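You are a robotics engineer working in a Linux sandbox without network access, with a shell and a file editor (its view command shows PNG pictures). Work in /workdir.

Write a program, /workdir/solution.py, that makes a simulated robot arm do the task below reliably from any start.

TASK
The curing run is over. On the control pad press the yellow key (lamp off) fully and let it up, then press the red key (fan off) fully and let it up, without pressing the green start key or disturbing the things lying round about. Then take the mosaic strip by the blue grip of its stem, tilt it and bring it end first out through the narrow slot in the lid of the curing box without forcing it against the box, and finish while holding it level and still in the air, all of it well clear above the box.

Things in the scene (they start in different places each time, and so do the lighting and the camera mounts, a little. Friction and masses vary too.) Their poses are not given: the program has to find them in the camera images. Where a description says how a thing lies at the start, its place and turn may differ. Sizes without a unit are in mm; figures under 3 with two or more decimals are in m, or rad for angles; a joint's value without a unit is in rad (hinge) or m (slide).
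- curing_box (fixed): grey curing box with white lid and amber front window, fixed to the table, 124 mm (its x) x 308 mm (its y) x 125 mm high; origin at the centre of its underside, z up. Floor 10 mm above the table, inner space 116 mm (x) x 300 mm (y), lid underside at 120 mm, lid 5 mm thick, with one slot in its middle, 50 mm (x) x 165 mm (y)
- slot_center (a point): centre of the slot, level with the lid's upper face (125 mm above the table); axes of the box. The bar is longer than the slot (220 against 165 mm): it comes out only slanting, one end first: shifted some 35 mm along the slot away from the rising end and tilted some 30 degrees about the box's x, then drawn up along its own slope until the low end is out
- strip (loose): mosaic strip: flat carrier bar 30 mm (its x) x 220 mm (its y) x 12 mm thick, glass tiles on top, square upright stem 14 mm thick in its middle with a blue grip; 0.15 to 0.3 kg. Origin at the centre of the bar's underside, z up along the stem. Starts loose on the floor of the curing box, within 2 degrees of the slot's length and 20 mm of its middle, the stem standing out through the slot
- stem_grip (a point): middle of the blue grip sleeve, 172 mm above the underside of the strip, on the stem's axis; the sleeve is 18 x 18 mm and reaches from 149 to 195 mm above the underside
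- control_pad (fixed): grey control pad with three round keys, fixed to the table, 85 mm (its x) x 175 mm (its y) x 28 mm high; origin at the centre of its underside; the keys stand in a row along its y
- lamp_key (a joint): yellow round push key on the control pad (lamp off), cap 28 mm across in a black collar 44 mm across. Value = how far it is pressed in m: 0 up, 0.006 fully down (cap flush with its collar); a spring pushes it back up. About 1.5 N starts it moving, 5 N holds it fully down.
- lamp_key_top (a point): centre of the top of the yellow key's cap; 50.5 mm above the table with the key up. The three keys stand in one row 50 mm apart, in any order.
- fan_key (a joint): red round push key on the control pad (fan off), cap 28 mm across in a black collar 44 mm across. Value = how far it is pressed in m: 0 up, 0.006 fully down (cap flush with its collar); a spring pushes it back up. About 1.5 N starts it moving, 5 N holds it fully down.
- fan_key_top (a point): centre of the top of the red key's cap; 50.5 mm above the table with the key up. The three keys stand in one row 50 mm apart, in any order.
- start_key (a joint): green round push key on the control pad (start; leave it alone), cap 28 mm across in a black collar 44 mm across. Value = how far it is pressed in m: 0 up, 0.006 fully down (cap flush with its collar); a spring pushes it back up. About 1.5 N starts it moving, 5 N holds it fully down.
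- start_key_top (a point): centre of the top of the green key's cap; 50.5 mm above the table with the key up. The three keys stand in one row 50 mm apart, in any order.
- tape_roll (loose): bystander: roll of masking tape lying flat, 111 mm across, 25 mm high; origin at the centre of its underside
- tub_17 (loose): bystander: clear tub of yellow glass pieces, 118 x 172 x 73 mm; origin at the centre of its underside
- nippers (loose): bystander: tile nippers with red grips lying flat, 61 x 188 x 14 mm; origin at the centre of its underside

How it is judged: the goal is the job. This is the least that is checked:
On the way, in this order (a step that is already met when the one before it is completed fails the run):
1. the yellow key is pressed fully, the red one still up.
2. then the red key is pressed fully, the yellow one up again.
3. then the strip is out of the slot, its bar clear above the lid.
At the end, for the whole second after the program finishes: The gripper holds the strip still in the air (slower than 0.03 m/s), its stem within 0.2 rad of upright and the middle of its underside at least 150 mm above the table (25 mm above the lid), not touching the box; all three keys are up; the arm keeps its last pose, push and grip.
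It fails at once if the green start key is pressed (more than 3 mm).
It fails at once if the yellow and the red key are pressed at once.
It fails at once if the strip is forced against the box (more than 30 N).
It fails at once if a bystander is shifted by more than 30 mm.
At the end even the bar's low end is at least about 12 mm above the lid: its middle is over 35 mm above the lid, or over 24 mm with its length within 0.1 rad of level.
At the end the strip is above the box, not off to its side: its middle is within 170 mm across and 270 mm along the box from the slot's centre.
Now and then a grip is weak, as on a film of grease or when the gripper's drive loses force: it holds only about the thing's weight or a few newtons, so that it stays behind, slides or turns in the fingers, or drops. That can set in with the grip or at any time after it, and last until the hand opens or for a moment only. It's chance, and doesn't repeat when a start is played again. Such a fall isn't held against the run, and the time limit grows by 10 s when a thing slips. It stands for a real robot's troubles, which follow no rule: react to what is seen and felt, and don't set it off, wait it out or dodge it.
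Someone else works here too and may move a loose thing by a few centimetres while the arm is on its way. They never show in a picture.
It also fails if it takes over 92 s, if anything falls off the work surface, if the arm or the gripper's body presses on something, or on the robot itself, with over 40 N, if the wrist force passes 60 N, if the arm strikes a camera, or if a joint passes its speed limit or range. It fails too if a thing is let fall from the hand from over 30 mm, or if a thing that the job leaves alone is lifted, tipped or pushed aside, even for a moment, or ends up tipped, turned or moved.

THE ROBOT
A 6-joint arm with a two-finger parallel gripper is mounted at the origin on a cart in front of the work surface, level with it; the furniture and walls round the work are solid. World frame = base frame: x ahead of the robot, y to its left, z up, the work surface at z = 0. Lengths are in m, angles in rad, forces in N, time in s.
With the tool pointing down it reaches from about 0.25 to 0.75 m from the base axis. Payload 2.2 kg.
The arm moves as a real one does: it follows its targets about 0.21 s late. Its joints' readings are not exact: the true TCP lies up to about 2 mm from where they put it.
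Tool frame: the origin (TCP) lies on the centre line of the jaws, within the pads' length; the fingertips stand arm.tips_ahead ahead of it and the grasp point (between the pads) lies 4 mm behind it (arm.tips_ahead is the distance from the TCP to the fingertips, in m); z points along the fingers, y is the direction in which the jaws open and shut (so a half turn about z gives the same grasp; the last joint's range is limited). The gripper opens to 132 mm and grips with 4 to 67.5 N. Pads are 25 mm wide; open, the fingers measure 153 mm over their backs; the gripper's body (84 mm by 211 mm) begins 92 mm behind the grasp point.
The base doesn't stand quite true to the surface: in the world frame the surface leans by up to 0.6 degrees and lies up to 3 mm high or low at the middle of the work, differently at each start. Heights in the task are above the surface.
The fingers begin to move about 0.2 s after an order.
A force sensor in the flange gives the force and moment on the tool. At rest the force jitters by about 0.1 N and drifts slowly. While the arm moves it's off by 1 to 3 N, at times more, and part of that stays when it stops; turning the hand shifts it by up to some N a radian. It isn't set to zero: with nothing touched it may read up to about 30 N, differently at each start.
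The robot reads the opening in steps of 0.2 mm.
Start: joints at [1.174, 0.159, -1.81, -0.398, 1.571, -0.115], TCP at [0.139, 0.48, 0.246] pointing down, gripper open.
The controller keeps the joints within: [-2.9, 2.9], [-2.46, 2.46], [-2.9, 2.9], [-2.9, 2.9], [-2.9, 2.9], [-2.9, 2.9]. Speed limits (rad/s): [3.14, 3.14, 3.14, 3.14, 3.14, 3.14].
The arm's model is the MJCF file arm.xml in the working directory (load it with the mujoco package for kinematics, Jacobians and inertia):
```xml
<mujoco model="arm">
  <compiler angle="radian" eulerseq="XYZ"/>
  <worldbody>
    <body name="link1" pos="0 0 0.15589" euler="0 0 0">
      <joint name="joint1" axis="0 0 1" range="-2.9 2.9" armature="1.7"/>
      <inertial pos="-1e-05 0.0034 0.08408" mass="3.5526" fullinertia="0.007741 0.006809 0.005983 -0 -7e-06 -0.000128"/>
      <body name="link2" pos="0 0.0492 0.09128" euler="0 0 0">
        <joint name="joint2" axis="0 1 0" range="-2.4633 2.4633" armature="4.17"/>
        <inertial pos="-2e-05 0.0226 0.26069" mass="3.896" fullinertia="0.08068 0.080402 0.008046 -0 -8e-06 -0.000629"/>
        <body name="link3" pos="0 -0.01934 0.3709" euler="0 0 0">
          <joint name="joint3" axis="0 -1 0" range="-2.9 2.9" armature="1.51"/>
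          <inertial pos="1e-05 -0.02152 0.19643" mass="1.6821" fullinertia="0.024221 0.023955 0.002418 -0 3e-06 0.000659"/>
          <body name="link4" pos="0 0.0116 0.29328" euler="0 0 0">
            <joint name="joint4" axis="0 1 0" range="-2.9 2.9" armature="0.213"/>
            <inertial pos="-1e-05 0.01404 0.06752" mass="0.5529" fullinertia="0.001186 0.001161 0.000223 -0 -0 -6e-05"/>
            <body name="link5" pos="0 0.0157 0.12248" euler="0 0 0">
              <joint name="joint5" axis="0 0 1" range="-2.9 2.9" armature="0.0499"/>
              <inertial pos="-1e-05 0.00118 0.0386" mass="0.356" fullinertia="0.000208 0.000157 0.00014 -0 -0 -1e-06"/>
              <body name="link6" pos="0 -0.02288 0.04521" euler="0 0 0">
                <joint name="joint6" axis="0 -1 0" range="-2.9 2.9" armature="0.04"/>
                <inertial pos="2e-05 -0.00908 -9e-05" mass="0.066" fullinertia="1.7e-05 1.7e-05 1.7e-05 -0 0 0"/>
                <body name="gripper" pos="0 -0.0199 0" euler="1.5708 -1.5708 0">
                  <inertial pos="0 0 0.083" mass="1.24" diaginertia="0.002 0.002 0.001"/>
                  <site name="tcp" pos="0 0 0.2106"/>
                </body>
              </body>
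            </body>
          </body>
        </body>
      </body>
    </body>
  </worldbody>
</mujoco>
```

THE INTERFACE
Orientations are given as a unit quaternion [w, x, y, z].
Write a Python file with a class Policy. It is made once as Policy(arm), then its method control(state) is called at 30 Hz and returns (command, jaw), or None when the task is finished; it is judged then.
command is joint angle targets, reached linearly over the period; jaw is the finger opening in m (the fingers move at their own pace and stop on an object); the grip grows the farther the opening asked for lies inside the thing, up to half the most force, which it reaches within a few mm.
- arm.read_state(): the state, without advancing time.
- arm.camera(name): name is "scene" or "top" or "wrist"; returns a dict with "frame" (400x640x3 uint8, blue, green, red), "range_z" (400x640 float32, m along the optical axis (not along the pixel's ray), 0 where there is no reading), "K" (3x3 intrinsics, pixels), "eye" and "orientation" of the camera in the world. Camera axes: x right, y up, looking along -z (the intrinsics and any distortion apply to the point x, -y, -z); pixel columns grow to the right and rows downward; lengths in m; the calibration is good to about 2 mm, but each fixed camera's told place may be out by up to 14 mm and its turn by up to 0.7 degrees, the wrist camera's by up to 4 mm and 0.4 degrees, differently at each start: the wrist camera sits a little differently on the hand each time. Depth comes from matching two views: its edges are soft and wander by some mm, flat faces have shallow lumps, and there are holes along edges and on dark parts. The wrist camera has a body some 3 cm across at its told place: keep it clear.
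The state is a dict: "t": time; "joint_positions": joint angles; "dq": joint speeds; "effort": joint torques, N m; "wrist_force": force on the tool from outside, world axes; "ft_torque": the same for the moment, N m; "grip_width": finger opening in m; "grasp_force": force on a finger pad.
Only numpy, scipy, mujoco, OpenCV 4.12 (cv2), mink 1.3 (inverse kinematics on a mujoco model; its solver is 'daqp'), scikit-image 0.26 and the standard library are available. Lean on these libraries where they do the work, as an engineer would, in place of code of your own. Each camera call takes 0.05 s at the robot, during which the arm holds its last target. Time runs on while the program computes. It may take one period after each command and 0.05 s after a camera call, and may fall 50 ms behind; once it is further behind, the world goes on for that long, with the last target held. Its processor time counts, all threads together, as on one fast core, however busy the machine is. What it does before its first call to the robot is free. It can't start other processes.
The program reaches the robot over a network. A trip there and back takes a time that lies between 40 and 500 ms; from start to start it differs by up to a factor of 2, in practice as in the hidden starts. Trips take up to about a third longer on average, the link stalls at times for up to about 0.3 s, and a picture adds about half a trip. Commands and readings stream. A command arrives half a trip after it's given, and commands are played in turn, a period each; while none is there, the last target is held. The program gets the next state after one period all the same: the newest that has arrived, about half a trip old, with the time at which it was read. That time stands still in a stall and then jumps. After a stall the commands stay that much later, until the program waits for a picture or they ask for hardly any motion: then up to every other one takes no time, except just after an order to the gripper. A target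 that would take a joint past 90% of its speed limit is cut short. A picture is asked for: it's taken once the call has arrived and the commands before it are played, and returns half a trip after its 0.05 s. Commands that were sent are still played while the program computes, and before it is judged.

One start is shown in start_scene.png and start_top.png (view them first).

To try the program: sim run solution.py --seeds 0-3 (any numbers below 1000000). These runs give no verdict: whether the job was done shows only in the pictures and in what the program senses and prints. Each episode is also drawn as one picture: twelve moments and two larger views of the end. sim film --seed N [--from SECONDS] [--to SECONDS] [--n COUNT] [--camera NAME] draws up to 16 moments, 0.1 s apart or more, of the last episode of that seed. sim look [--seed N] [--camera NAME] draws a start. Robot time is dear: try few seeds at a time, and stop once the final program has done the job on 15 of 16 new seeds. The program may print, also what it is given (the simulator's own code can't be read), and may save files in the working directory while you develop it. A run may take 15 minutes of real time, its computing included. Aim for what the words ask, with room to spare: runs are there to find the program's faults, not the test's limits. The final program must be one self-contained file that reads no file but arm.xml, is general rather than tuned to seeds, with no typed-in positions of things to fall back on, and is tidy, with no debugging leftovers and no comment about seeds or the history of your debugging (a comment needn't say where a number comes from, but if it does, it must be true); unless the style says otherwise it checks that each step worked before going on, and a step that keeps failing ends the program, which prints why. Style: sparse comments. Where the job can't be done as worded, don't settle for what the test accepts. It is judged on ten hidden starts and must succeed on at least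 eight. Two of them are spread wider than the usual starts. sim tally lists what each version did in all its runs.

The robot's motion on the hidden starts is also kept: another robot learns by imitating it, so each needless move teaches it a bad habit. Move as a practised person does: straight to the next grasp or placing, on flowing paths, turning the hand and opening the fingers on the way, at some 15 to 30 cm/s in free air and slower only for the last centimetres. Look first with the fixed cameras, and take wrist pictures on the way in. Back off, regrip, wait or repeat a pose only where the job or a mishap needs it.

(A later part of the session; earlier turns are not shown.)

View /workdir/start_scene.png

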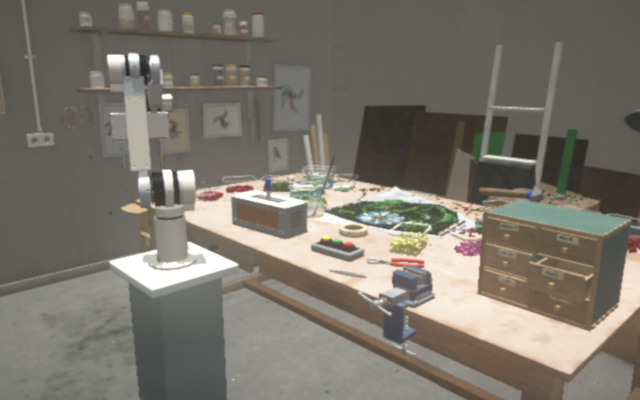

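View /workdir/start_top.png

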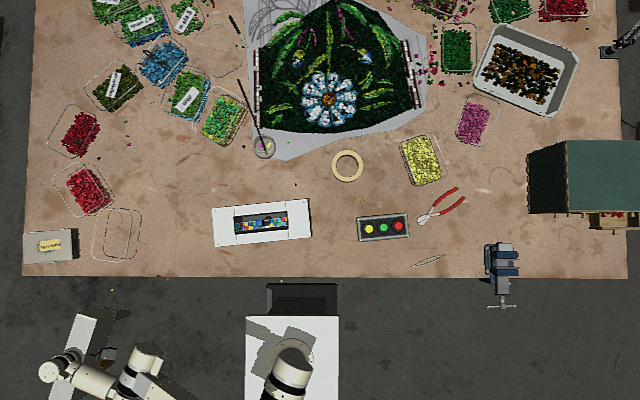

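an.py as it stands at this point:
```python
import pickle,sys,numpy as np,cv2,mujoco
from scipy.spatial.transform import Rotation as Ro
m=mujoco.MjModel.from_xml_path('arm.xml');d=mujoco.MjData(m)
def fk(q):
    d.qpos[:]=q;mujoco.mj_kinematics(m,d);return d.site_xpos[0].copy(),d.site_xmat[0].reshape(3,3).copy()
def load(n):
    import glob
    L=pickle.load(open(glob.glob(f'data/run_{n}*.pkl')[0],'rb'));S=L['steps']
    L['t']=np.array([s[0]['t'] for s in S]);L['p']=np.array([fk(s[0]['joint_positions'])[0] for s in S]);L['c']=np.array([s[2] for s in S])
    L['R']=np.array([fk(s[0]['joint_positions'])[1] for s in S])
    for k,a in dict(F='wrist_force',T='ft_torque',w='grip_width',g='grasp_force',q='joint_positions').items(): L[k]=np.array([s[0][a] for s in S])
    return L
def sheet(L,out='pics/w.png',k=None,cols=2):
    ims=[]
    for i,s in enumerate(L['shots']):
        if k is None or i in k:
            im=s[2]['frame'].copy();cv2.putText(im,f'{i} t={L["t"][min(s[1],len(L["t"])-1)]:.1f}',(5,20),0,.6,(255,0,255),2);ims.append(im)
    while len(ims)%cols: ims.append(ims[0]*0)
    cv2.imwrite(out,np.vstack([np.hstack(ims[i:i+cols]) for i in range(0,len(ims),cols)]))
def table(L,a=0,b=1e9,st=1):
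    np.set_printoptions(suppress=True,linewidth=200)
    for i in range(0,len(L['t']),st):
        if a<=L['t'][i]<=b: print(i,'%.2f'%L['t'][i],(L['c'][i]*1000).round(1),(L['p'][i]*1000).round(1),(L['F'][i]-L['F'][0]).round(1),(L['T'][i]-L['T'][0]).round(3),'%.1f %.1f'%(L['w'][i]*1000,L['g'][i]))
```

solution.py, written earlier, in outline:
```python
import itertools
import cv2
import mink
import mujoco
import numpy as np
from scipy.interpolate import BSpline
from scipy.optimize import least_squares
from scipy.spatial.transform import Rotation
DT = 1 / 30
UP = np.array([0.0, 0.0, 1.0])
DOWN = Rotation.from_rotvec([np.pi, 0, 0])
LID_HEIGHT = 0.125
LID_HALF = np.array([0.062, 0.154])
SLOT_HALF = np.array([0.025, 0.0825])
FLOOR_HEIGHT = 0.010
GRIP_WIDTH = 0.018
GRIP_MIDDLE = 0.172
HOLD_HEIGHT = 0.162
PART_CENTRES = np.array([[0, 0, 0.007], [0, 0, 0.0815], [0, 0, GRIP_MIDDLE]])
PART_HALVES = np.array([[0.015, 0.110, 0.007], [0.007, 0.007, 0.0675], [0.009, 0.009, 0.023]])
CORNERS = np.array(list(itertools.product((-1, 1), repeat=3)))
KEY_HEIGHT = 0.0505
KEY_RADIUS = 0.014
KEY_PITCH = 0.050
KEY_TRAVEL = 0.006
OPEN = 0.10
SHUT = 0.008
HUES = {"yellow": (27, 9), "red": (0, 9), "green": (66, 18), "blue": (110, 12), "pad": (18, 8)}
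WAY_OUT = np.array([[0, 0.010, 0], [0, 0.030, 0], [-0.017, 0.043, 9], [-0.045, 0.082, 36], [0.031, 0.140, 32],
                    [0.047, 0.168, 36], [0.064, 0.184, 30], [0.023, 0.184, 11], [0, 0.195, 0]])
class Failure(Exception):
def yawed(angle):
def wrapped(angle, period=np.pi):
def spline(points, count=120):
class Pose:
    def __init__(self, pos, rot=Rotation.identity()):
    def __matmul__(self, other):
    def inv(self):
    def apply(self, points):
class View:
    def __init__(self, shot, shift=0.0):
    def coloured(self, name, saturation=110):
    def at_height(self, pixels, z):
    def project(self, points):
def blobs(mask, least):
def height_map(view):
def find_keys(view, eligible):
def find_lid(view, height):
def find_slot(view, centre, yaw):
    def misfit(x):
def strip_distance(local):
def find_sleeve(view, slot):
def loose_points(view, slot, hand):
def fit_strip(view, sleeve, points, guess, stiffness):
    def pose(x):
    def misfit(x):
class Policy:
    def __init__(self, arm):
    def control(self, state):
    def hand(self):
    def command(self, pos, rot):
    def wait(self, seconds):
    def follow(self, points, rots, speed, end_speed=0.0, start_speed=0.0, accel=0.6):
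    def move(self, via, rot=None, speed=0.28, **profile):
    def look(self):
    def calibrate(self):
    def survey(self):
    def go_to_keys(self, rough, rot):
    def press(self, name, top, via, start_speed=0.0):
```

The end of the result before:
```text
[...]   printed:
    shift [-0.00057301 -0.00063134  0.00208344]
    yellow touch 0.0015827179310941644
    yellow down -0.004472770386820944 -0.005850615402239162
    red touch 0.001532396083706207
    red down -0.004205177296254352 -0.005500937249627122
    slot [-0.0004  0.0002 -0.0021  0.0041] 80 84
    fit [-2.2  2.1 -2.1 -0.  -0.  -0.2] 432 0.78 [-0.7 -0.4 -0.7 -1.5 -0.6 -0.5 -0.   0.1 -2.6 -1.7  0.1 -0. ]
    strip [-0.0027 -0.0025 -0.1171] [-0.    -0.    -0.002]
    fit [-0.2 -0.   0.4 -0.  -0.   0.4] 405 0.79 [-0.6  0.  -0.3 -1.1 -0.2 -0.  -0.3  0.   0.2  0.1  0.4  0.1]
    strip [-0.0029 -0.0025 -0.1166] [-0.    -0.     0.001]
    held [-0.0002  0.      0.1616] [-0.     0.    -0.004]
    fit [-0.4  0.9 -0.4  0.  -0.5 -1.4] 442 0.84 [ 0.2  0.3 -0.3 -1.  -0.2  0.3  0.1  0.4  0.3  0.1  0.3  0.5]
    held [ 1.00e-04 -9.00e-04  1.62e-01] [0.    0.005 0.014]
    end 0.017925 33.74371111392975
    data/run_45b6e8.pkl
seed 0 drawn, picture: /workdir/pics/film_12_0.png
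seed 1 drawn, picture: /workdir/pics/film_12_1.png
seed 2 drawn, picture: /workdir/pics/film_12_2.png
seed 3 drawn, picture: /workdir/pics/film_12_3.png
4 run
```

```bash
cd /workdir; python -c "
from an import *
L=load('4bb8e1');sheet(L,k=[2,3,4,5]);table(L,4,20,3)"; sim film --seed 2 --from 12.5 --to 16.3 --n 12 --camera wrist
```

View /workdir/pics/w.png

View /workdir/pics/film_12_2.png

```text
114 4.13 [ 497.7 -289.7  140.8] [ 489.6 -282.2  160.8] [-2.1 -1.7 -0.4] [ 0.189 -0.502  0.079] 0.5 0.0
117 4.23 [ 501.9 -292.1  123.4] [ 492.5 -285.8  157. ] [-1.9 -0.6  1. ] [ 0.213 -0.488  0.094] 0.5 0.0
120 4.33 [ 506.6 -294.9  101.4] [ 495.8 -288.2  149.4] [-0.4 -0.5  0.5] [ 0.238 -0.457  0.096] 0.5 0.0
123 4.43 [ 510.  -296.8   83. ] [ 499.9 -291.3  136.7] [-2.2 -0.5  0.7] [ 0.228 -0.483  0.08 ] 0.5 0.0
126 4.53 [ 511.6 -297.8   69.9] [ 505.  -294.9  119.9] [-3.2 -0.9  1.5] [ 0.207 -0.495  0.086] 0.5 0.0
129 4.63 [ 512.1 -298.    62.3] [ 509.3 -298.   101.7] [-1.5 -1.   1.3] [ 0.214 -0.487  0.088] 0.5 0.0
132 4.72 [ 512.1 -298.    59.1] [ 511.6 -299.7   86.7] [-0.5 -1.   0. ] [ 0.221 -0.497  0.092] 0.5 0.0
135 4.83 [ 512.1 -298.    56.1] [ 512.6 -300.4   73.3] [-0.5 -0.5  0. ] [ 0.213 -0.507  0.089] 0.5 0.0
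138 4.93 [ 512.1 -298.    53.1] [ 512.3 -300.2   65.3] [-2.2 -0.9 -0.4] [ 0.23  -0.486  0.08 ] 0.5 0.0
141 5.03 [ 512.1 -298.    50.9] [ 512.1 -300.    60.4] [-2.1 -0.6 -1. ] [ 0.232 -0.486  0.099] 0.5 0.0
144 5.13 [ 512.1 -298.    50.4] [ 511.9 -299.9   56.7] [-1.8 -1.5  0.1] [ 0.222 -0.491  0.098] 0.5 0.0
147 5.23 [ 512.1 -298.    49.2] [ 511.9 -299.9   53.8] [-2.2 -0.4  2.7] [ 0.365 -0.363  0.091] 0.5 1.3
150 5.33 [ 512.1 -298.    49. ] [ 511.9 -299.9   52.2] [-2.4 -0.1  3.5] [ 0.448 -0.312  0.093] 0.5 1.7
153 5.43 [ 512.1 -298.    48.8] [ 511.9 -299.8   50.9] [-2.7 -0.2  5. ] [ 0.326 -0.316  0.091] 0.5 2.1
156 5.53 [ 512.1 -298.    48.6] [ 511.9 -299.8   50.2] [-4.1 -2.7  5. ] [-0.234  0.003  0.102] 0.5 2.3
159 5.62 [ 512.1 -298.    48.4] [ 511.9 -299.8   49.9] [-4.3 -3.5  6.6] [-0.346  0.15   0.104] 0.5 3.2
162 5.73 [ 512.1 -298.    48.4] [ 511.9 -299.8   49.8] [-6.4 -2.5  9.6] [-0.096  0.67   0.111] 0.5 4.5
165 5.83 [ 512.1 -298.    51.3] [ 512.  -299.8   49.8] [-7.5 -1.9 11.6] [0.074 0.937 0.121] 0.5 5.3
168 5.93 [ 512.4 -296.4   60. ] [ 512.  -299.8   49.8] [-7.8 -1.8 11.8] [0.1  0.98 0.12] 0.5 5.5
171 6.03 [ 513.4 -290.4   70.8] [ 512.  -299.8   49.8] [-7.9 -1.8 11.8] [0.023 0.997 0.119] 0.5 5.5
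174 6.13 [ 515.2 -280.4   77.4] [ 511.4 -298.4   51.3] [-0.6 -5.2  3.2] [-0.544 -0.748  0.077] 0.5 1.9
177 6.23 [ 517.4 -268.    78.7] [ 511.  -293.3   58.1] [-1.6 -1.4 -1.3] [ 0.244 -0.464  0.104] 0.5 0.0
180 6.33 [ 519.3 -257.1   74.7] [ 513.8 -287.2   67.8] [-1.6 -1.2 -0. ] [ 0.19  -0.518  0.089] 0.5 0.0
183 6.43 [ 520.4 -251.1   67. ] [ 516.8 -276.6   75.3] [-1.2 -1.5  0.4] [ 0.22  -0.503  0.092] 0.5 0.0
186 6.53 [ 520.5 -250.1   61.2] [ 517.4 -264.6   74.7] [ 0.7 -1.3  0.5] [ 0.266 -0.46   0.105] 0.5 0.0
189 6.63 [ 520.5 -250.1   58.2] [ 519.1 -256.3   72.5] [-2.6 -1.2  0.2] [ 0.29  -0.471  0.091] 0.5 0.0
192 6.73 [ 520.5 -250.1   55.2] [ 520.9 -252.5   69.2] [-0.2 -0.6 -0.1] [ 0.264 -0.505  0.104] 0.5 0.0
195 6.83 [ 520.5 -250.1   52.2] [ 520.8 -250.8   63.5] [-1.  -1.   0.6] [ 0.235 -0.503  0.091] 0.5 0.0
198 6.93 [ 520.5 -250.1   50.9] [ 520.6 -250.4   58.9] [-1.4 -0.8  0.8] [ 0.227 -0.495  0.088] 0.5 0.0
201 7.03 [ 520.5 -250.1   49.6] [ 520.6 -250.3   55.3] [-2.9  0.   2.4] [ 0.387 -0.24   0.094] 0.5 1.0
204 7.12 [ 520.5 -250.1   48.8] [ 520.6 -250.3   53. ] [-2.7  0.   3.6] [ 0.418 -0.112  0.103] 0.5 1.6
207 7.23 [ 520.5 -250.1   48.6] [ 520.6 -250.3   51.3] [-4.6 -0.2  4.8] [0.494 0.094 0.103] 0.5 2.1
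210 7.33 [ 520.5 -250.1   48.5] [ 520.6 -250.3   50.1] [-7.9  2.2 10.6] [0.99  0.976 0.132] 0.5 5.2
213 7.43 [ 520.5 -250.    48.8] [ 520.7 -250.3   50.1] [-11.2   3.6  15.4] [1.317 1.806 0.144] 0.5 7.5
216 7.53 [ 520.5 -249.9   53.8] [ 520.7 -250.3   50.1] [-11.5   3.7  15.7] [1.37  1.905 0.139] 0.5 7.7
219 7.63 [ 520.6 -248.9   64.7] [ 520.7 -250.3   50.1] [-11.7   3.8  15.4] [1.37  1.896 0.141] 0.5 7.7
222 7.73 [ 520.9 -245.5   81.3] [ 520.6 -250.3   50.1] [-6.4  0.9 11.1] [0.66  0.618 0.11 ] 0.5 5.7
225 7.83 [ 521.5 -237.9  102.9] [ 519.1 -249.    53.4] [ 0.5 -4.7  2.1] [-0.211 -0.98   0.077] 0.5 1.4
228 7.92 [ 522.5 -225.1  127.3] [ 516.8 -245.6   61.9] [-2.7 -1.7 -0.7] [ 0.212 -0.475  0.087] 0.5 0.0
231 8.03 [ 523.7 -208.9  150. ] [ 517.4 -240.4   80.2] [-2.1 -0.7 -0.7] [ 0.184 -0.508  0.101] 0.5 0.0
234 8.13 [ 525.2 -190.1  170.6] [ 518.9 -231.8  101.7] [-1.5 -1.3 -0. ] [ 0.179 -0.501  0.09 ] 0.5 0.0
237 8.23 [ 526.8 -169.3  189.1] [ 520.6 -219.2  124.5] [-2.  -1.3  0.5] [ 0.18  -0.507  0.081] 0.5 0.0
240 8.33 [ 528.6 -146.8  205.7] [ 522.4 -203.2  146.3] [-1.3 -1.3  0.6] [ 0.198 -0.496  0.1  ] 0.5 0.0
243 8.43 [ 530.4 -123.1  220.3] [ 524.1 -184.5  166.4] [-0.6 -2.6 -0.9] [ 0.209 -0.497  0.102] 15.8 0.0
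246 8.53 [532.4 -98.3 233. ] [ 526.  -163.7  184.6] [ 0.5 -0.6  0.4] [ 0.207 -0.497  0.095] 42.5 0.0
249 8.63 [534.4 -72.7 244. ] [ 528.  -141.4  200.8] [-0.2 -2.4 -1. ] [ 0.216 -0.503  0.101] 70.7 0.0
252 8.73 [536.4 -46.4 253.4] [ 530.  -117.7  215.1] [ 0.9 -2.  -2.3] [ 0.222 -0.505  0.094] 94.6 0.0
255 8.83 [538.5 -19.7 261.3] [532.  -93.  227.6] [-2.5 -2.6  0.6] [ 0.21  -0.507  0.096] 99.4 0.0
258 8.93 [540.6   7.4 267.7] [534.2 -67.5 238.4] [-2.1 -0.4 -0.7] [ 0.218 -0.502  0.09 ] 99.9 0.0
261 9.03 [542.8  34.8 272.8] [536.3 -41.4 247.6] [-2.3 -0.8 -0.7] [ 0.229 -0.509  0.086] 99.9 0.0
264 9.13 [544.9  62.4 276.7] [538.5 -14.8 255.2] [-1.6 -2.8 -1.4] [ 0.234 -0.503  0.088] 99.9 0.0
267 9.23 [547.1  90.1 279.5] [540.6  12.2 261.8] [-0.2  0.2 -1.3] [ 0.224 -0.511  0.098] 99.9 0.0
270 9.33 [549.3 117.9 281.1] [542.7  39.4 269.4] [-0.3 -1.4  0.3] [ 0.229 -0.475  0.099] 99.9 0.0
273 9.43 [551.4 145.8 281.8] [545.1  66.9 275.2] [0.6 0.2 1.6] [ 0.228 -0.488  0.101] 99.9 0.0
276 9.53 [553.4 170.6 281.6] [547.2  94.5 277.8] [-1.  -1.9 -0.5] [ 0.228 -0.498  0.086] 99.9 0.0
279 9.63 [554.9 189.5 281. ] [549.3 122.2 279.3] [-1.1 -3.  -0.8] [ 0.242 -0.493  0.106] 99.9 0.0
282 9.73 [555.9 202.4 280.3] [551.4 148.4 279.9] [-0.9 -2.3 -0.9] [ 0.286 -0.505  0.089] 99.9 0.0
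285 9.83 [557.3 208.  278.1] [552.9 171.  279.7] [-0.4 -0.6 -0.8] [ 0.288 -0.5    0.094] 99.9 0.0
288 10.05 [561.6 209.5 270.2] [555.2 201.1 279.3] [-1.1 -0.3  0.7] [ 0.307 -0.5    0.093] 99.9 0.0
291 10.14 [567.1 211.4 258.5] [556.1 205.2 278.8] [-1.5 -0.9  0.1] [ 0.273 -0.488  0.097] 99.9 0.0
294 10.25 [572.1 213.1 244.7] [557.8 207.3 273.6] [-2.3 -2.4  0.2] [ 0.237 -0.453  0.082] 99.9 0.0
297 10.35 [575.7 214.4 230.4] [563.7 209.6 266.6] [-2.  -1.3 -0. ] [ 0.233 -0.48   0.085] 99.9 0.0
300 10.45 [578.  215.2 215.8] [570.5 211.9 257.1] [-1.8 -0.6  0.9] [ 0.235 -0.522  0.086] 99.9 0.0
303 10.55 [579.1 215.6 201.1] [574.6 213.4 243.4] [-1.  -0.5 -0.3] [ 0.229 -0.509  0.086] 99.9 0.0
306 10.65 [579.5 215.7 187.5] [577.7 214.6 229. ] [-0.3 -0.2 -0.4] [ 0.221 -0.499  0.089] 99.9 0.0
309 10.75 [579.6 215.8 177.8] [579.9 215.3 214.5] [-0.7 -0.6  0.1] [ 0.235 -0.494  0.09 ] 99.9 0.0
312 10.84 [579.6 215.8 172. ] [580.8 215.7 201.4] [-1.8 -2.  -0.2] [ 0.228 -0.493  0.09 ] 99.9 0.0
315 10.95 [579.6 215.8 170. ] [581.2 215.8 188.1] [-1.  -1.3  0.1] [ 0.227 -0.491  0.087] 99.9 0.0
318 11.17 [579.6 215.8 170. ] [580.2 215.7 173.2] [-1.8 -0.5 -0.1] [ 0.222 -0.473  0.095] 99.9 0.0
321 11.27 [579.6 215.8 170. ] [580.1 215.8 171.5] [-1.4 -0.9  0.4] [ 0.22  -0.48   0.082] 99.9 0.0
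324 11.37 [579.6 215.8 170. ] [580.1 215.9 171. ] [-1.5 -1.3  0.6] [ 0.224 -0.491  0.096] 98.0 0.0
327 11.47 [579.6 215.8 170. ] [579.9 215.8 170.7] [-1.7 -1.3  0.4] [ 0.23  -0.486  0.089] 76.0 0.0
330 11.57 [579.6 215.8 170. ] [579.8 215.8 170.4] [-1.8 -1.3  0. ] [ 0.225 -0.484  0.086] 48.5 0.0
333 11.67 [579.6 215.8 170. ] [579.7 215.8 170.2] [-1.5 -1.2  0.2] [ 0.226 -0.49   0.098] 20.3 0.0
336 11.77 [579.6 215.8 171.8] [579.7 215.8 170.2] [-1.3 -1.2  0.8] [ 0.321 -0.517  0.079] 17.9 33.7
339 11.87 [579.7 216.5 176.9] [579.7 215.8 170.2] [-0.9 -1.1  0.7] [ 0.323 -0.52   0.088] 17.9 33.7
342 11.96 [580.  219.2 184.1] [579.7 215.8 170.2] [-1.2 -1.3  0.8] [ 0.319 -0.514  0.077] 17.9 33.7
345 12.07 [580.7 224.9 190.8] [578.9 216.1 170.3] [ 0.5 -1.5  0.4] [ 0.341 -0.857  0.086] 17.9 33.8
348 12.17 [581.8 233.2 196.2] [577.2 217.1 172.3] [-1.  -0.8 -4.8] [ 0.139 -0.425  0.105] 17.9 33.7
351 12.27 [582.9 241.9 199.9] [578.  220.7 179.5] [-0.5 -2.9 -2.9] [ 0.247 -0.495  0.093] 17.9 33.7
354 12.36 [584.1 250.8 202.6] [579.5 226.4 189.1] [-1.6 -0.4 -1.2] [ 0.263 -0.477  0.098] 17.9 33.7
357 12.47 [585.2 259.7 204.9] [581.3 235.  196.9] [-1.6 -2.5 -2.2] [ 0.392 -0.53   0.091] 17.9 33.7
360 12.57 [586.4 268.6 206.9] [582.2 243.5 200.4] [-1.1 -1.4 -3.1] [ 0.46  -0.522  0.086] 17.9 33.7
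363 12.67 [587.6 277.3 208.8] [583.3 252.3 203.1] [-1.4 -1.6 -1.8] [ 0.539 -0.525  0.087] 17.9 33.7
366 12.76 [588.7 286.  210.5] [584.3 260.5 205.3] [-1.1 -1.6 -1.3] [ 0.603 -0.544  0.088] 17.9 33.7
369 12.87 [589.8 294.3 212.3] [585.6 270.1 207.6] [-1.7  0.8 -1.6] [ 0.69  -0.56   0.094] 17.9 33.7
372 12.97 [590.9 302.3 214.3] [586.9 278.8 209.6] [-1.3 -1.5 -2.1] [ 0.757 -0.575  0.086] 17.9 33.7
375 13.07 [591.8 309.6 216.9] [588.1 287.4 211.6] [-1.2 -0.7 -2.4] [ 0.826 -0.578  0.097] 17.9 33.7
378 13.17 [592.5 314.8 220.2] [589.3 295.7 213.6] [-0.8 -0.8 -1.5] [ 0.898 -0.588  0.09 ] 17.9 33.7
381 13.27 [592.8 316.6 224.2] [590.4 303.6 216.1] [-1.1  1.2 -2.3] [ 0.984 -0.601  0.094] 17.9 33.7
384 13.37 [592.6 315.3 229. ] [591.6 310.5 219. ] [-1.1 -0.3 -2.5] [ 1.076 -0.616  0.093] 17.9 33.7
387 13.47 [592.  310.6 235.7] [592.2 315.  222.3] [-1.2  0.1 -2.1] [ 1.153 -0.63   0.102] 17.9 33.7
390 13.57 [590.9 302.3 244.5] [592.2 316.2 226.1] [-1.5  0.4 -3. ] [ 1.201 -0.629  0.095] 17.9 33.8
393 13.67 [589.6 292.8 253.2] [591.7 314.2 231.1] [-1.  -0.3 -2.5] [ 1.235 -0.624  0.1  ] 17.9 33.8
396 13.77 [588.3 283.2 261.7] [590.4 310.2 236.9] [-0.6  0.2 -1.1] [ 1.082 -0.622  0.118] 17.9 33.7
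399 13.87 [587.  273.6 270.3] [588.9 305.  242.7] [-1.1  1.  -4.1] [ 1.379 -0.715  0.138] 17.9 33.8
402 13.97 [585.8 264.7 279.6] [586.7 294.6 252.4] [-2.   0.4 -1.5] [ 1.14  -0.587  0.084] 17.9 33.7
405 14.07 [584.8 257.  289.7] [585.4 284.6 261.7] [-0.5 -0.5 -1.6] [ 1.173 -0.635  0.106] 17.9 33.8
408 14.17 [584.  251.2 298.3] [584.7 274.9 271.1] [-0.1 -0.7 -1.4] [ 1.167 -0.529  0.046] 17.9 33.8
411 14.27 [583.2 245.  305.5] [585.7 266.  281.6] [-1.3  0.8 -0.9] [ 1.079 -0.744  0.183] 17.9 33.7
414 14.37 [582.3 238.  313. ] [583.6 257.3 288.5] [-0.6 -1.1 -2.7] [ 1.2   -0.574  0.072] 17.9 33.8
417 14.47 [581.5 232.2 319.7] [584.  250.8 298.6] [-0.9  0.3 -1.2] [ 1.234 -0.777  0.207] 17.9 33.8
420 14.57 [580.9 227.8 325.3] [583.3 243.5 308.2] [-2.1  0.8 -1.1] [ 1.154 -0.648  0.115] 17.9 33.8
423 14.67 [580.5 224.4 330.2] [582.3 237.  315.2] [-1.   0.9 -1.2] [ 1.114 -0.607  0.092] 17.9 33.7
426 14.77 [580.1 221.6 334.4] [581.5 231.5 321.7] [-2.   0.5 -1.8] [ 1.051 -0.614  0.092] 17.9 33.7
429 14.87 [579.8 219.2 338.3] [580.8 227.1 327.3] [-0.9 -0.5 -2.3] [ 0.987 -0.597  0.098] 17.9 33.7
432 14.97 [579.5 216.9 341.9] [580.2 223.6 332.2] [-2.6 -0.7 -1.1] [ 0.902 -0.584  0.101] 17.9 33.7
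435 15.07 [579.2 214.6 345.4] [579.7 220.7 336.4] [-2.1 -0.3 -1.6] [ 0.834 -0.582  0.088] 17.9 33.7
438 15.17 [578.9 212.4 348.7] [579.3 218.1 340.2] [-2.3 -0.1 -2.7] [ 0.765 -0.569  0.09 ] 17.9 33.7
441 15.27 [578.6 210.2 351.8] [578.9 215.7 343.8] [-2.6 -0.8 -2.8] [ 0.676 -0.559  0.091] 17.9 33.7
444 15.37 [578.3 208.5 354.3] [578.5 213.4 347.2] [-1.6  0.4 -1.7] [ 0.575 -0.535  0.102] 17.9 33.7
447 15.47 [578.2 207.3 355.8] [578.2 211.  350.4] [-1.8 -0.9 -1.4] [ 0.47  -0.528  0.096] 17.9 33.7
450 15.57 [578.1 206.8 356.6] [577.9 208.8 353.4] [-1.9 -0.2 -1.7] [ 0.372 -0.521  0.082] 17.9 33.7
453 15.67 [578.1 206.8 356.6] [577.7 207.  355.7] [-0.7 -0.5 -2.3] [ 0.267 -0.491  0.095] 17.9 33.7
456 15.77 [578.1 206.8 356.6] [577.8 206.3 357. ] [-1.3  0.3 -1.8] [ 0.254 -0.5    0.089] 17.9 33.7
459 15.87 [578.1 206.8 356.6] [577.9 206.2 357. ] [-1.8  0.1 -2.3] [ 0.234 -0.488  0.087] 17.9 33.7
picture: /workdir/pics/part_0_2.png
```

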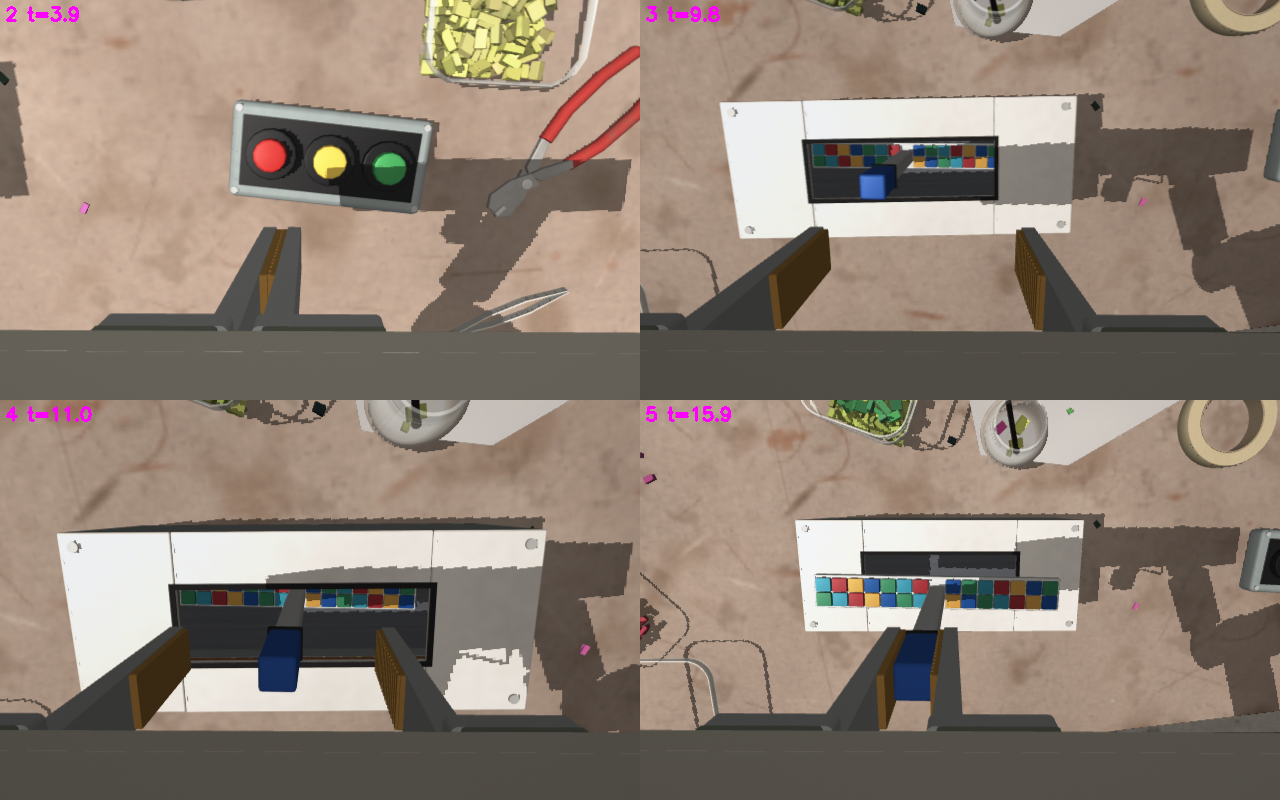

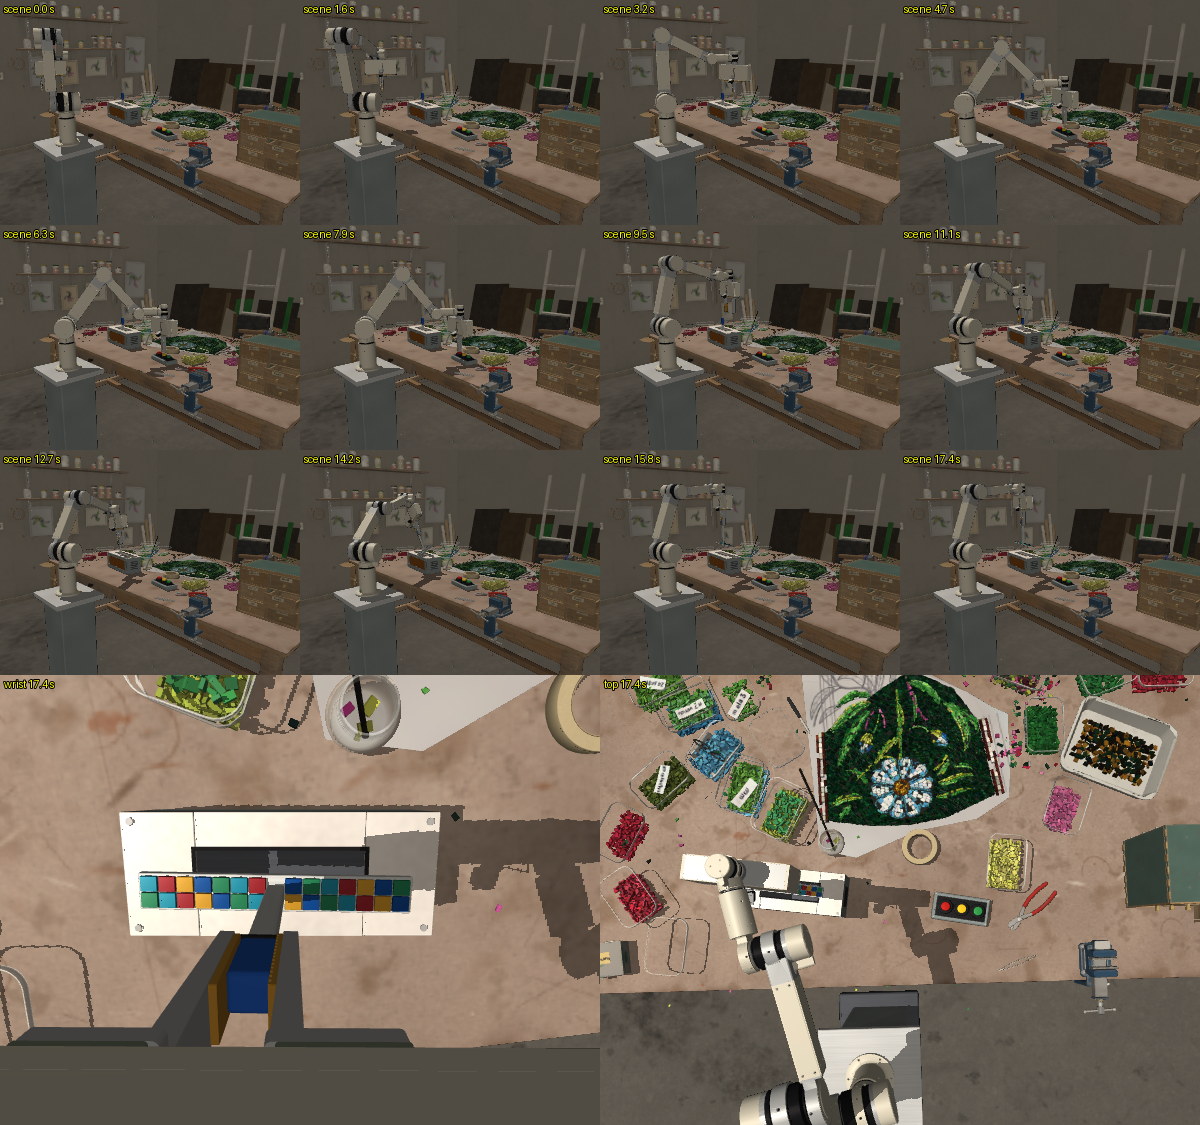

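```bash
cd /workdir; cat > drop.py <<'E'
import mujoco,numpy as np,collections
from solution import WAY_OUT,spline,Rotation as Ro
rng=np.random.default_rng(0)
def mk(mu,stem):
  return mujoco.MjModel.from_xml_string(f'''<mujoco><option timestep="0.002" cone="elliptic" integrator="implicitfast"/><default><geom type="box" friction="{mu}" solref="0.006 1"/></default><worldbody>
<geom type="plane" size="1 1 1"/><geom pos="0 0 .005" size=".062 .154 .005"/>
<geom pos=".06 0 .06" size=".002 .154 .06"/><geom pos="-.06 0 .06" size=".002 .154 .06"/><geom pos="0 .152 .06" size=".062 .002 .06"/><geom pos="0 -.152 .06" size=".062 .002 .06"/>
<geom pos=".0435 0 .1225" size=".0185 .0825 .0025"/><geom pos="-.0435 0 .1225" size=".0185 .0825 .0025"/><geom pos="0 .11825 .1225" size=".062 .03575 .0025"/><geom pos="0 -.11825 .1225" size=".062 .03575 .0025"/>
<body><freejoint/><geom pos="0 0 .006" size=".015 .11 .006" mass=".18"/><geom pos="0 0 .0805" size=".007 .007 .0685" mass="{stem}"/><geom pos="0 0 .172" size=".009 .009 .023" mass="{stem/2}"/></body></worldbody></mujoco>''')
P=spline(WAY_OUT,21)
for p in P[2:]:
  out=[]
  for k in range(8):
    m=mk(rng.uniform(.3,.9),rng.choice([.015,.05]));d=mujoco.MjData(m)
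    d.qpos[:3]=[rng.normal()*.002,p[0],p[1]];d.qpos[3:]=Ro.from_rotvec([np.radians(p[2]),rng.normal()*.01,rng.normal()*.01]).as_quat(scalar_first=True)
    mujoco.mj_step(m,d,1500);r=Ro.from_quat(d.qpos[3:],scalar_first=True);a=r.apply([0,0,1])
    out.append('%4d,%3d/%3d%s'%(d.qpos[1]*1e3,d.qpos[2]*1e3,np.degrees(np.arctan2(-a[1],a[2])),'S' if abs(a[0])>.1 else ' '))
  print((p*[1e3,1e3,1]).round(),*out)
E
python drop.py
cat > clr.py <<'E'
from an import *
import solution as S,geo,io,contextlib
def clr(n):
    L=load(n);sh=L['shots']
    v=S.View(sh[3][2]); 
    i0=np.argmax((L['g']>20)&(L['w']>.015))
    with contextlib.redirect_stdout(io.StringIO()): slot=S.find_slot(v,*S.find_lid(v,v.points[...,2]))
    Rs=slot.rot.as_matrix();o=L['p']+L['R'][:,:,2]*.162;o=(o-L['c'][-1]-[0,0,-.162])@Rs+[0,0,.195]
    a=-L['R'][:,:,2]@Rs;y=L['R'][:,:,1]@Rs
    P=np.c_[o[:,1:]*1e3,np.degrees(np.arctan2(-a[:,1],a[:,2]))][i0:];c,f=geo.clear(P)
    m=P[:,1]>60
    print(n,'clear %.1f floor %.1f'%(c.min(),f[P[:,1]>35].min()),'lateral %.1f'%((np.abs(o[i0:,0])+.11*np.abs(y[i0:,0]))[m].max()*1e3))
for n in sys.argv[1:]: clr(n)
E
python clr.py ce34 fad3 4bb8 45b6
```

```text
[-7. 35.  4.]   -7,  9/  0    -7,  9/  0    -7,  9/  0    -7,  9/  0    -7,  9/  0    -7,  9/  0    -7,  9/  0    -8,  9/  0 
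[-15.  43.   9.]  -13,  9/  0   -14,  9/  0   -13,  9/  0   -13,  9/  0   -14,  9/  0   -14,  9/  0   -13,  9/  0   -13,  9/  0 
[-23.  52.  16.]  -18,  9/  0   -18,  9/  0   -18,  9/  0   -21,  9/  0   -22,  9/  0   -18,  9/  0   -22,  9/  0   -18,  9/  0 
[-29.  63.  22.]  -20,  9/  0   -20,  9/  0   -30,  9/  0   -23,  9/  0   -28,  9/  0   -20,  9/  0   -20,  9/  0   -20,  9/  0 
[-31.  76.  28.]  -31,  9/  0   -16,  9/  0   -16,  9/  0   -16,  9/  0   -16,  9/  0   -16,  9/  0   -23,  9/  0   -16,  9/  0 
[-25.  90.  32.]  -16,  9/  0    -7,  9/  0    -6,  9/  0   -24,  9/  0    -7,  9/  0    -6,  9/  0    -6,  9/  0    -6,  9/  0 
[-11. 106.  33.]  -10, 67/ 31   -10, 67/ 31   -15,  9/  0   -34,  9/  0   -10, 67/ 31   -10, 67/ 31   -10, 67/ 31   -10, 67/ 31 
[  5. 121.  34.]    5, 72/ 34     4, 71/ 34     5, 72/ 34     5, 72/ 34     5, 72/ 34     5, 72/ 34     5, 72/ 34     4, 72/ 34 
[ 21. 135.  33.]   21, 77/ 37    23, 78/ 38    21, 77/ 37    21, 77/ 37    24, 78/ 38    20, 77/ 37    23, 78/ 38    22, 77/ 38 
[ 32. 147.  34.]   36, 83/ 41    35, 83/ 41    34, 82/ 41    34, 82/ 41    35, 83/ 41    37, 83/ 42    33, 82/ 41    32, 82/ 40 
[ 40. 156.  34.]   42, 86/ 43    42, 86/ 43    37, 84/ 42    39, 84/ 42    43, 87/ 44    44, 87/ 44    44, 87/ 44    41, 85/ 43 
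[ 46. 164.  34.]   45, 87/ 44    43, 87/ 44    49, 89/ 46    49, 89/ 46    45, 87/ 45    49, 89/ 46    48, 89/ 46    47, 89/ 46 
[ 50. 170.  34.]   49, 90/ 46    54, 92/ 48    52, 92/ 48    54, 92/ 48    54, 93/ 49    54, 93/ 49    52, 91/ 47    51, 91/ 47 
[ 54. 175.  32.]   55, 93/ 49    56, 94/ 50    56, 94/ 50    56, 94/ 50    59, 95/ 51    57, 94/ 50    55, 93/ 49    55, 94/ 49 
[ 54. 179.  29.]   58, 95/ 50    55, 93/ 49    57, 94/ 50    57, 95/ 50    53, 92/ 48    59, 95/ 51    57, 95/ 50    59, 95/ 51 
[ 48. 182.  24.]   52, 91/ 48    52, 91/ 48    51, 91/ 47    51, 91/ 47    52, 91/ 48    52, 91/ 48    49, 90/ 46    51, 91/ 47 
[ 36. 184.  18.]   41, 85/ 43    41, 85/ 43    35, 83/ 41    41, 85/ 43    40, 85/ 43    42, 86/ 44    41, 85/ 43    41, 85/ 43 
[ 20. 188.   9.]   21,124/  0    20,124/  0    20,124/  0    21,124/  0    18,124/  0    21,124/  0    19,124/  0    19,124/  0 
[  0. 195.   0.]    0,124/  0     0,124/  0     0,124/  0     0,124/  0     0,124/  0     0,124/  0     0,124/  0     0,124/  0 
ce34 clear 11.8 floor 12.3 lateral 3.8
fad3 clear 12.5 floor 13.0 lateral 3.0
4bb8 clear 12.4 floor 12.8 lateral 4.4
45b6 clear 12.6 floor 14.3 lateral 3.9
```

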